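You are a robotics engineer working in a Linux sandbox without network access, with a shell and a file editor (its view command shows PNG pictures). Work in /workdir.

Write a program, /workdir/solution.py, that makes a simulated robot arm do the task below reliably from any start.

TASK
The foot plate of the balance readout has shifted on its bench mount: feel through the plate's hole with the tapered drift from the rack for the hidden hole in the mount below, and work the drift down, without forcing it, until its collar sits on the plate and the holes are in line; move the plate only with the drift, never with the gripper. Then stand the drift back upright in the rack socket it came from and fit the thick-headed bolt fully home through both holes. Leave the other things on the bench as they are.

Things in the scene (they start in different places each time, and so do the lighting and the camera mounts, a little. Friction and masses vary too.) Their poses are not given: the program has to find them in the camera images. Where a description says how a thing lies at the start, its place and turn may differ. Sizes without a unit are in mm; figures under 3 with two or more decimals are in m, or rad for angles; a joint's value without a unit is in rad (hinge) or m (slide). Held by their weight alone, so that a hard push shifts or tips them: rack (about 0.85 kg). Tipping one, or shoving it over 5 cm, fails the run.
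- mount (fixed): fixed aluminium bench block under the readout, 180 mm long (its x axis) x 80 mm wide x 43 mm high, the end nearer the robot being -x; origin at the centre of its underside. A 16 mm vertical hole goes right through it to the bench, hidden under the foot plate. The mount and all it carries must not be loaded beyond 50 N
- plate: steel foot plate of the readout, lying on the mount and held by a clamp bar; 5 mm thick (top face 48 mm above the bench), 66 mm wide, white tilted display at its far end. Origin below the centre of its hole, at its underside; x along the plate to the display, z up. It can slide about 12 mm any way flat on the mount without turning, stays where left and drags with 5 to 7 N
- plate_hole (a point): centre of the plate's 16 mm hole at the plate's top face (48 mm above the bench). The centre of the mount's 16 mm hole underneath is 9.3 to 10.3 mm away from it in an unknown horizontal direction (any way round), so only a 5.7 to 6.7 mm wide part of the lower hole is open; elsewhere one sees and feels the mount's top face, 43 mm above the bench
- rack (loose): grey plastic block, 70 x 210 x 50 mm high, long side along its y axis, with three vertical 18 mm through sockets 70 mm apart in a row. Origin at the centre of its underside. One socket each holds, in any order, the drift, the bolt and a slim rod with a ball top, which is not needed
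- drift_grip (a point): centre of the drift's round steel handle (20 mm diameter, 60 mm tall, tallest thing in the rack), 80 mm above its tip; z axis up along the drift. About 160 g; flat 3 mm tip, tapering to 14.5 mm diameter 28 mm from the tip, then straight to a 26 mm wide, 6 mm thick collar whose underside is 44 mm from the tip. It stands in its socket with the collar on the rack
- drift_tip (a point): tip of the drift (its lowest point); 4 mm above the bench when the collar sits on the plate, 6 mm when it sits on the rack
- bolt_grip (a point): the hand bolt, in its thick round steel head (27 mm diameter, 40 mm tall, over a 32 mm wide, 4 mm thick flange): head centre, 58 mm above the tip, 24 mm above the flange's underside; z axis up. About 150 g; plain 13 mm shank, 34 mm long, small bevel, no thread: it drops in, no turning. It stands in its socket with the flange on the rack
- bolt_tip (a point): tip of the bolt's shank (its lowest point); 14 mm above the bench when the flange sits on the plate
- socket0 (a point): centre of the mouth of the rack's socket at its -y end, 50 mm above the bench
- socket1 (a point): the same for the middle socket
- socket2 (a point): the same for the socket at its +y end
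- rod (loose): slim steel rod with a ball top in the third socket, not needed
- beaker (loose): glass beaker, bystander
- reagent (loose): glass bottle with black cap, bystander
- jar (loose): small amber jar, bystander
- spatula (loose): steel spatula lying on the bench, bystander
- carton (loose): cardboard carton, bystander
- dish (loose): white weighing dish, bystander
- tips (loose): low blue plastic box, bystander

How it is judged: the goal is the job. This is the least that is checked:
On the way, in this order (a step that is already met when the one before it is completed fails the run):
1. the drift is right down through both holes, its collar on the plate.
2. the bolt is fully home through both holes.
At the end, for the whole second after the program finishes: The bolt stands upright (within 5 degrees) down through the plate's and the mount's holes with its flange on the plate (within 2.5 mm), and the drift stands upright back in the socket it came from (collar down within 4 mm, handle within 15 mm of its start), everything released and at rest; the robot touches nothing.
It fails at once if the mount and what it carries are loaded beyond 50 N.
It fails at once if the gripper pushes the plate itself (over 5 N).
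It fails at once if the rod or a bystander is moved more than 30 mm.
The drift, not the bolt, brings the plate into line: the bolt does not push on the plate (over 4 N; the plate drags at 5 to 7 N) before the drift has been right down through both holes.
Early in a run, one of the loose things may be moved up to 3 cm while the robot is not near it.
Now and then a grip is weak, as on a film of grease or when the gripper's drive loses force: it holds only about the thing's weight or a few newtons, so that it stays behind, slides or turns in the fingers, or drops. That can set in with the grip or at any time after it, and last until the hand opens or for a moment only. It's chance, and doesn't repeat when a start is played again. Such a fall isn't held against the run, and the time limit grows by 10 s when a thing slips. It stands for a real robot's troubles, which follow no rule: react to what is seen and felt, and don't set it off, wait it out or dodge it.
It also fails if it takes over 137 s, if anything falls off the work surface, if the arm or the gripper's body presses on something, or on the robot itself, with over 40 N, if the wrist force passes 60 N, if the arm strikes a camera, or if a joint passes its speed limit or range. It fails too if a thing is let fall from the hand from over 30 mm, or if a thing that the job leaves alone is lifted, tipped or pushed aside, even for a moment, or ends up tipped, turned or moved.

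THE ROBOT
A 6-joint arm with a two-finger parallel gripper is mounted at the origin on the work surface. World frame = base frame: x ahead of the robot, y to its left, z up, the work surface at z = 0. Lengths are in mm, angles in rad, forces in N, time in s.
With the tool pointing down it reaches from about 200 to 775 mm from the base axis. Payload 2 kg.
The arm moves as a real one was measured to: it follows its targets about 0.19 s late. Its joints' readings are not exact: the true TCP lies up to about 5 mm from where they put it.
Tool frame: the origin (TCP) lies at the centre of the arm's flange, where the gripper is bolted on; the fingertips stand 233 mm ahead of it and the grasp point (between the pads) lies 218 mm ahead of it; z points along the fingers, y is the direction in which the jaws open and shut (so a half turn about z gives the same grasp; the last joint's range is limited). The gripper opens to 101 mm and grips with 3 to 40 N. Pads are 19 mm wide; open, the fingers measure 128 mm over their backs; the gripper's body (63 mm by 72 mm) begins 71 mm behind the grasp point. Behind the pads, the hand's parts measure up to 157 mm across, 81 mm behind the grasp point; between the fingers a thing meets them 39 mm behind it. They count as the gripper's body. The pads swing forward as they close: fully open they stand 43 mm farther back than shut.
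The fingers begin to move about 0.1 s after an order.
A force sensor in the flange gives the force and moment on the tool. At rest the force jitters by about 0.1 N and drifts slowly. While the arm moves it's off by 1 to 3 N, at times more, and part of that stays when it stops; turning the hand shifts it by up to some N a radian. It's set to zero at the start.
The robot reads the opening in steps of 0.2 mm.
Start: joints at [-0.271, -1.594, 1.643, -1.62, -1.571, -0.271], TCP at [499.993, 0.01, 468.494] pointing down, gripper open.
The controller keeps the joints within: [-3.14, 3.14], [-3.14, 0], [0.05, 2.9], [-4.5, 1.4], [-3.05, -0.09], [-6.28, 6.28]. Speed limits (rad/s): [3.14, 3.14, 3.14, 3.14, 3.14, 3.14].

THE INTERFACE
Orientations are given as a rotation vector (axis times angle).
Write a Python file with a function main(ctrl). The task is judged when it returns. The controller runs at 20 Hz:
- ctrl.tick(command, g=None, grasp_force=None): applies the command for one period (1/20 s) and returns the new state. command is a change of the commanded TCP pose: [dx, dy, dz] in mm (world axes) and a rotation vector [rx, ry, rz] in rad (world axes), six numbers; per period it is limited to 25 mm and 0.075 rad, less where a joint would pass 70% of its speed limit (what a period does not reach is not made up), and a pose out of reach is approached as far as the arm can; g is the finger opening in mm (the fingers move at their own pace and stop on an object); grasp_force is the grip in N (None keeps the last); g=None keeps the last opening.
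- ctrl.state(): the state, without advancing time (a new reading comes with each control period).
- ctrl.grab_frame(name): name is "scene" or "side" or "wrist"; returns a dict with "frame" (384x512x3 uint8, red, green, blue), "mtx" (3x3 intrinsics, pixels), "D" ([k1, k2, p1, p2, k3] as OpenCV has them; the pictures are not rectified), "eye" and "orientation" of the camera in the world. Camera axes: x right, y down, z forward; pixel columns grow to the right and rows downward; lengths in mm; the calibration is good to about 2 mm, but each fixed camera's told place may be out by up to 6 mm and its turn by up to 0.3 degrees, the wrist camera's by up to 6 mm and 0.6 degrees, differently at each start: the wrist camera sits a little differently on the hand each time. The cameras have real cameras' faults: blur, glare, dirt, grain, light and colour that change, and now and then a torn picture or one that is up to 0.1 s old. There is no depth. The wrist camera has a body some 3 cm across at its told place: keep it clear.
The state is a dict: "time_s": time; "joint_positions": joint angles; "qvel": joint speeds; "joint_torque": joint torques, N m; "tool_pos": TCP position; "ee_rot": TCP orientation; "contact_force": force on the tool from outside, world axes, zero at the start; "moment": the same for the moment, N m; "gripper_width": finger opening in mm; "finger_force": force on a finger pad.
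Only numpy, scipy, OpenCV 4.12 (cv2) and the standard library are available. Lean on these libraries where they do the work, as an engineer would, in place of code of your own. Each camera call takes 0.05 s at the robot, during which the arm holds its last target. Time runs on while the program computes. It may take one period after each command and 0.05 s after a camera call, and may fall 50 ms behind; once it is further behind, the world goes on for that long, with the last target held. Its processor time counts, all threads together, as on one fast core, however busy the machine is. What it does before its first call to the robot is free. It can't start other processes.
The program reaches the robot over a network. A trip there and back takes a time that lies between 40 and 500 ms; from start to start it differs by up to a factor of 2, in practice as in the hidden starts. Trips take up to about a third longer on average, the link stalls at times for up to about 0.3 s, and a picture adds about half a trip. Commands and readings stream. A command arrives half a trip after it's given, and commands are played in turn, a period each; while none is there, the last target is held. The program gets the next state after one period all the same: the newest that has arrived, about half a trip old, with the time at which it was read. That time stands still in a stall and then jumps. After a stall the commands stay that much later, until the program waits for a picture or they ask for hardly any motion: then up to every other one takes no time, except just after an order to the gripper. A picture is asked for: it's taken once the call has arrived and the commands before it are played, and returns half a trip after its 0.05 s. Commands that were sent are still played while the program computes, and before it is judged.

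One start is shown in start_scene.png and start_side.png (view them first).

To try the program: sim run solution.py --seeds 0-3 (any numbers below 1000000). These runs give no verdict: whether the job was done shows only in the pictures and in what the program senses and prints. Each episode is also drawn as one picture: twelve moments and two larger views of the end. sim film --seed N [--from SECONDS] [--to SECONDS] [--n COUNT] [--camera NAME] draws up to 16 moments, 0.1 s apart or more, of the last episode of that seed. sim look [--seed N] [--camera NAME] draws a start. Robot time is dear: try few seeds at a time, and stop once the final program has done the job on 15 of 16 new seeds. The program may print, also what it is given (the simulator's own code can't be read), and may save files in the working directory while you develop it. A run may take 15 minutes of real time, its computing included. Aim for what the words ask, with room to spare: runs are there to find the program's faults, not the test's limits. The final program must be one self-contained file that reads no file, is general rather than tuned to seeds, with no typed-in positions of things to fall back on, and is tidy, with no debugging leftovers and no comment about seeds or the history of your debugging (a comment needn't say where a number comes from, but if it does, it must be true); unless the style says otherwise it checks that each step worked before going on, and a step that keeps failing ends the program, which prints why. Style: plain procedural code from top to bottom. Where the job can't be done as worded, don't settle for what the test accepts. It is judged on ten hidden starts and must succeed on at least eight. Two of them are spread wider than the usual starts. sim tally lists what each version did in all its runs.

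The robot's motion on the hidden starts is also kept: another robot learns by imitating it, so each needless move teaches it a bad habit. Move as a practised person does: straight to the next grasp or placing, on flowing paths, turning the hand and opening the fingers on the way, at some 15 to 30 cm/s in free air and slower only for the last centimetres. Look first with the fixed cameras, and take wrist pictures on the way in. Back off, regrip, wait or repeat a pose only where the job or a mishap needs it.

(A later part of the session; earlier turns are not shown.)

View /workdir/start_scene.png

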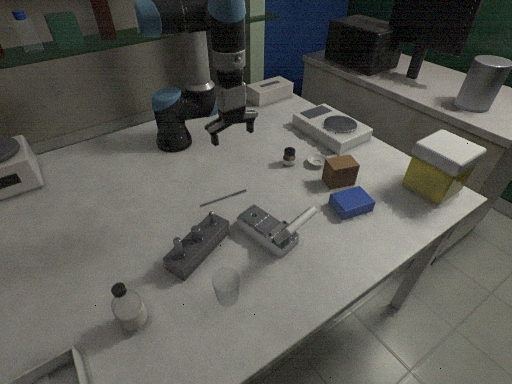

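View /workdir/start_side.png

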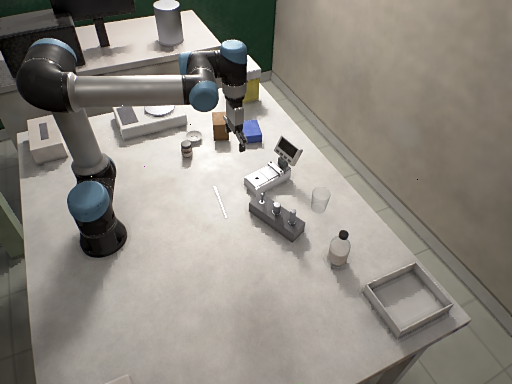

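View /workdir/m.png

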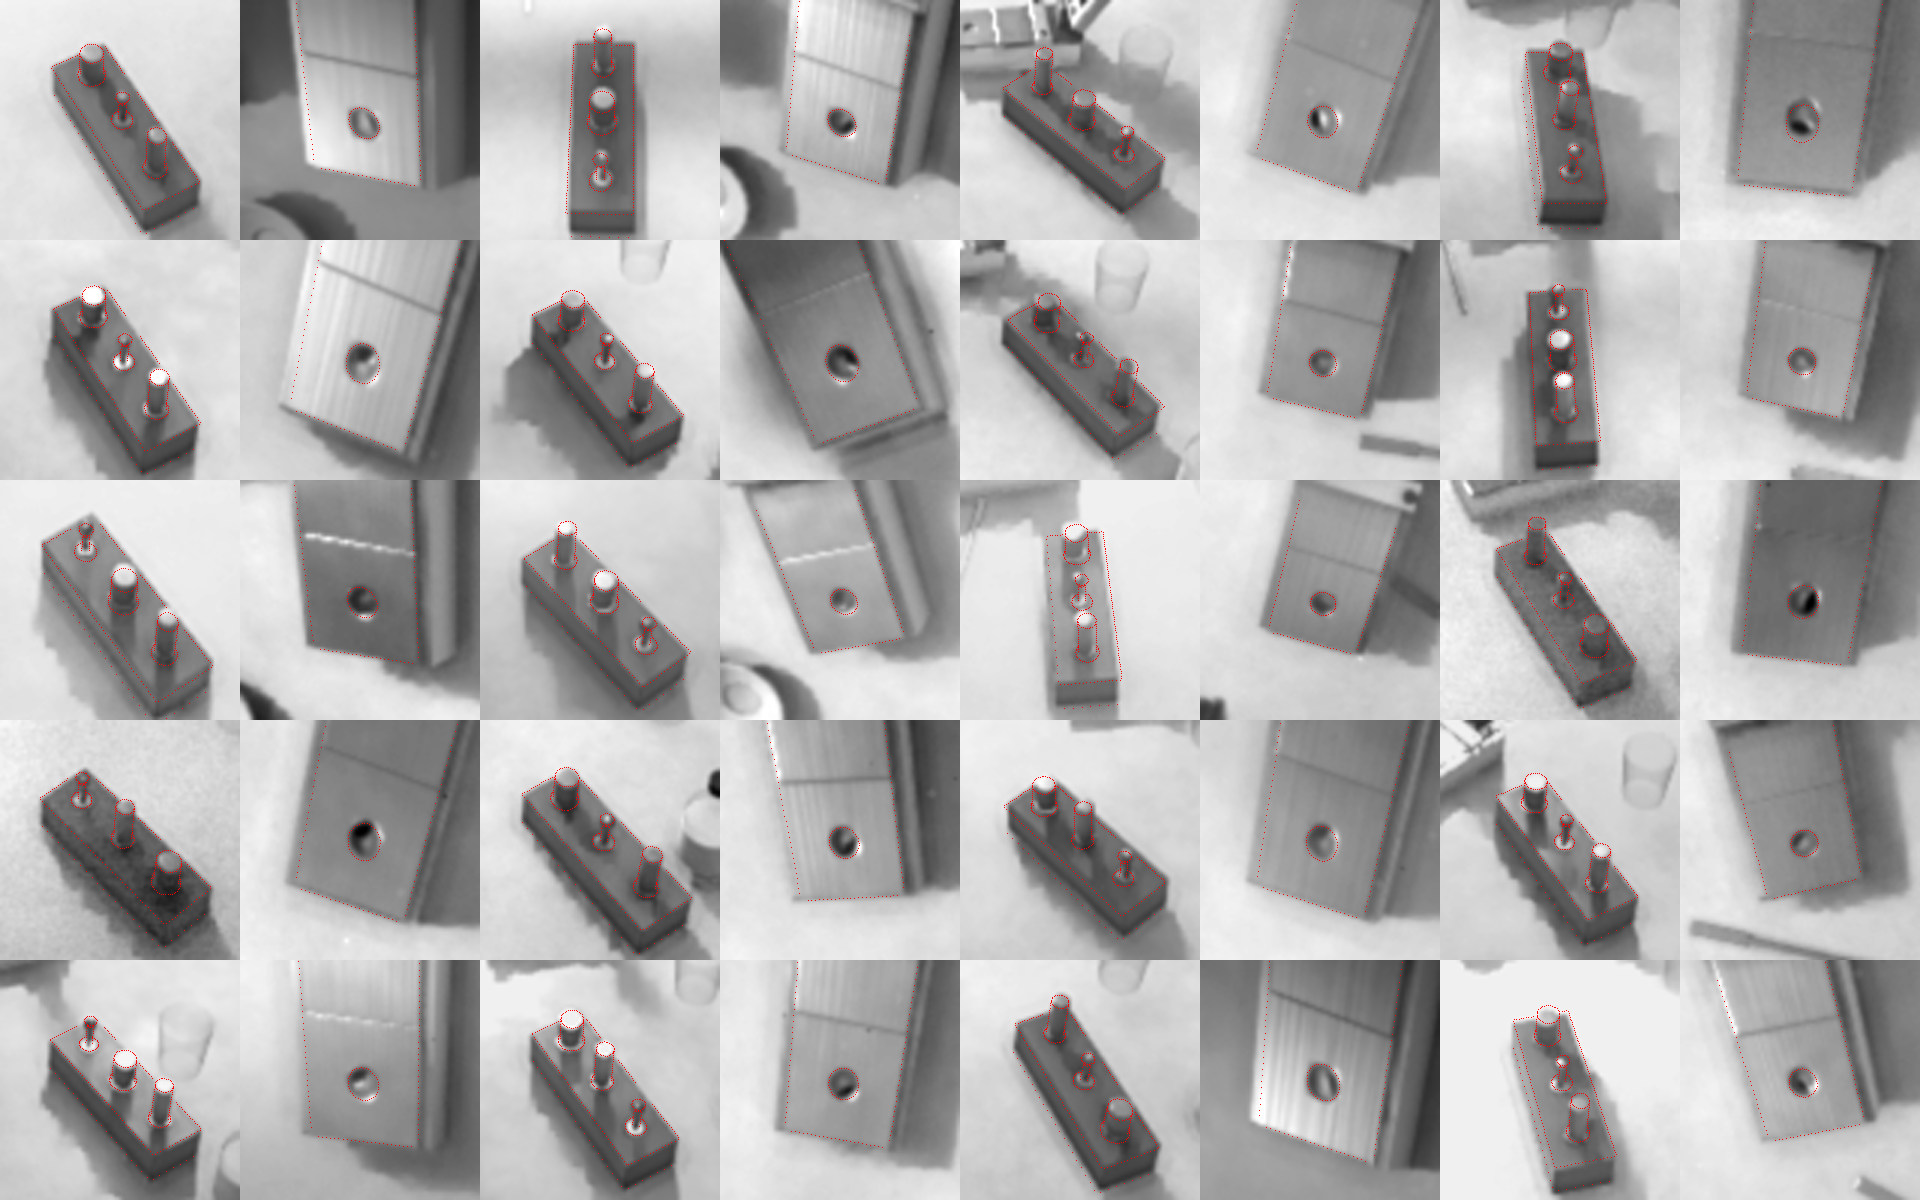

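```bash
cd /workdir; cat > dev/go.sh <<'E'
cat solution.py dev/rec.py > dev/_r.py; sim run dev/_r.py --seeds $1
E
sh dev/go.sh 0-2
```

```text
seed 0: stopped at 39.95 s: the program stopped with an error, or used up its computing time (39.95 s, 0.59 s of it while the program computed)
  peaks (forces smoothed over 0.04 s; joint_speed as a share of its limit): {'wrist_N': 33.27, 'joint_speed': 0.18}
  printed:
    Traceback (most recent call last):
      File "/workdir/dev/_r.py", line 731, in main
        try: _main(_ty.SimpleNamespace(tick=tick,grab_frame=grab,state=ctrl.state))
             ~~~~~^^^^^^^^^^^^^^^^^^^^^^^^^^^^^^^^^^^^^^^^^^^^^^^^^^^^^^^^^^^^^^^^^
      File "/workdir/dev/_r.py", line 715, in main
        stop("bolt blocked")
        ~~~~^^^^^^^^^^^^^^^^
      File "/workdir/dev/_r.py", line 47, in stop
        raise RuntimeError(reason)
    RuntimeError: bolt blocked
    [ 1.52 -2.85  1.21 -0.    0.01  0.  ] 0.7656688438350205
    rack merit 0.6214633145020554 ({'drift': 2, 'bolt': 1, 'rod': 0}, np.float64(4.732506038233192), np.float64(0.9981848703048035))
    plate [573.97  35.04  48.02  -0.36] 0.5349320597769518
    rack [ 626.35 -176.35   53.17    0.27] 0.603044838094957 [ 3.57 -2.11  2.15 -0.01]
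    ({'drift': 2, 'bolt': 1, 'rod': 0}, np.float64(1.1935411827453037), np.float64(0.19435842448324792))
       foot drift [-1.18 -0.23  0.  ] 0.5796227271557969
       foot bolt [ 1.33  0.08 -0.  ] 0.4194645605326585
       grasp drift 18.5 35.480207302607596 [0.03 0.16 0.01]
    plate [574.41  35.22  51.23  -0.36] 0.5531900075182593 [0.44 0.17 0.06 0.  ]
       in hand drift [ 1.88  0.01 -0.57] 0.5062518268451075 0.4697107796633649
    dir [85. 90. 85.] 0.588224495604912 0.4549979201247615 lag 0.65 9.25
    seated 0.45329386065589006 [-0.63  8.35  0.34] 8.375709102554778 94.34457206107732 21.7667
    rack [ 627.07 -176.54   55.11    0.27] 0.5998513936290334 [ 0.72 -0.19  1.94 -0.  ]
       in hand drift [ 1.87  0.01 -0.52] 0.5463061015648263 0.5017226350503106
    returned -1.348737889549625 29.1167
    rack [ 630.22 -185.93   54.75    0.27] 0.5055005441570045 [ 3.15 -9.39 -0.36 -0.  ]
       foot drift [ 0.2   0.53 -0.  ] 0.22261588772601743
       foot bolt [-1.84  0.66  0.  ] 0.25039125013116625
       grasp bolt 25.715 35.639659005682915 [0.67 0.44 0.01]
    plate [574.02  42.78  51.06  -0.35] 0.6765506810351288 [ 0.24 -0.79 -0.17  0.  ]
       in hand bolt [39.36  0.29  0.93] 0.436054017150652 0.2832815098961206
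    Stopped: bolt blocked
    log 1131432
seed 1: ran (47.13 s, 0.62 s of it while the program computed)
  peaks (forces smoothed over 0.04 s; joint_speed as a share of its limit): {'wrist_N': 24.77, 'joint_speed': 0.18}
  printed:
    [ 0.72  3.05  0.64 -0.    0.    0.  ] 0.742179249349558
    rack merit 0.6155149333686509 ({'drift': 0, 'bolt': 2, 'rod': 1}, np.float64(4.816347733024328), np.float64(1.000737734591676))
    plate [631.95 125.21  47.86   0.3 ] 0.6823446359205066
    rack [ 597.5  -258.58   52.03    0.04] 0.544542242070074 [ 0.11  0.06  1.48 -0.01]
    ({'drift': 0, 'bolt': 2, 'rod': 1}, np.float64(1.3297911020523994), np.float64(0.26441170342892617))
       foot drift [ 0.15  0.78 -0.  ] 0.5214624163498043
       foot bolt [ 0.11 -1.05 -0.  ] 0.4708445595557862
       grasp drift 18.5 35.47118451911956 [0.17 0.19 0.01]
    plate [630.64 125.88  49.9    0.3 ] 0.5889685890494832 [-1.31  0.67 -0.13 -0.  ]
       in hand drift [ 1.89  0.01 -0.28] 0.577664701796478 0.4901141557066733
    dir [325. 320. 325.] 0.5296028577364409 0.5692589419859426 lag 0.55 10.375
    seated 0.6133763500442342 [ 4.17 -7.28  0.5 ] 8.394054222055386 299.8243052023369 21.4667
    rack [ 597.24 -258.66   52.01    0.03] 0.5585045005783409 [-0.25 -0.08 -0.02 -0.  ]
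       in hand drift [ 2.1   0.   -0.25] 0.5772904477014369 0.49239525116335636
    returned 0.6906440742473023 28.75
    rack [ 596.79 -258.21   52.84    0.04] 0.6935437510347989 [-0.45  0.45  0.83  0.  ]
       foot drift [ 0.07  0.4  -0.  ] 0.6253995447987223
       foot bolt [-0.2   0.61 -0.  ] 0.3706666057270317
       grasp bolt 25.715 35.966563099186715 [0.18 0.22 0.02]
    plate [635.56 118.77  49.79   0.3 ] 0.6657101643417221 [ 0.75  0.17 -0.12 -0.  ]
       in hand bolt [1.36 0.09 0.18] 0.4875190891439282 0.4135054622118849
    bolt 1.1140104177852095 [ 0.51 -0.05  1.06] 43.3833
       foot bolt [ 0.77  0.2  -0.  ] 0.44650668199156307
    log 1134634
seed 2: ran (41.33 s, 0.64 s of it while the program computed)
  peaks (forces smoothed over 0.04 s; joint_speed as a share of its limit): {'wrist_N': 24.97, 'joint_speed': 0.21}
  printed:
    [ 3.47 -1.3  -0.84  0.01  0.   -0.  ] 0.8092915005594011
    rack merit 0.6119856261512718 ({'drift': 1, 'bolt': 2, 'rod': 0}, np.float64(5.181667687162181), np.float64(1.0788360989483383))
    plate [612.34  76.43  48.04  -0.3 ] 0.5953653376600029
    rack [ 477.64 -207.91   52.91    0.25] 0.691025259510661 [-3.88 -6.07  2.38 -0.01]
    ({'drift': 1, 'bolt': 2, 'rod': 0}, np.float64(1.3909200694192223), np.float64(0.29854417627560315))
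       foot drift [-0.96  0.36 -0.  ] 0.5804360072737088
       foot bolt [-0.93  0.2   0.  ] 0.4827162762041356
       grasp drift 18.5 34.80447220383212 [ 0.31  0.38 -0.02]
    plate [612.46  76.94  50.97  -0.3 ] 0.6145361675063441 [ 0.11  0.51  0.06 -0.  ]
       in hand drift [ 1.92  0.01 -0.41] 0.5358915869619565 0.48145207754851355
    dir [35. 30. 30.] 0.26471447659905545 0.19351374139463096 lag 0.45 8.45
    seated 0.7976648967791107 [8.46 3.25 0.68] 9.059247709622069 21.0382862584424 18.225
    rack [ 477.65 -208.1    53.47    0.25] 0.648749905227995 [ 0.01 -0.2   0.56 -0.  ]
       in hand drift [ 1.83  0.01 -0.36] 0.5632661222096332 0.5073234327972015
    returned 0.1599398344918086 24.55
    rack [ 477.05 -207.75   53.18    0.25] 0.7191571425949455 [-0.6   0.36 -0.29  0.  ]
       foot drift [-0.86 -0.38 -0.  ] 0.4333189331939679
       foot bolt [-1.45  0.32  0.  ] 0.5047817898121923
       grasp bolt 25.715 34.66779454727657 [0.32 0.38 0.02]
    plate [622.06  80.91  51.1   -0.3 ] 0.4364746848897947 [1.15 0.72 0.13 0.  ]
       in hand bolt [ 2.79  0.03 -0.45] 0.5252556357866471 0.45083430784205486
    bolt 0.5083282608846957 [0.04 0.07 0.45] 37.5917
       foot bolt [ 0.11  0.21 -0.  ] 0.42360526007686067
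    log 1150142
seed 0 drawn, picture: /workdir/pics/film_27_0.png
seed 1 drawn, picture: /workdir/pics/film_27_1.png
seed 2 drawn, picture: /workdir/pics/film_27_2.png
3 run
```

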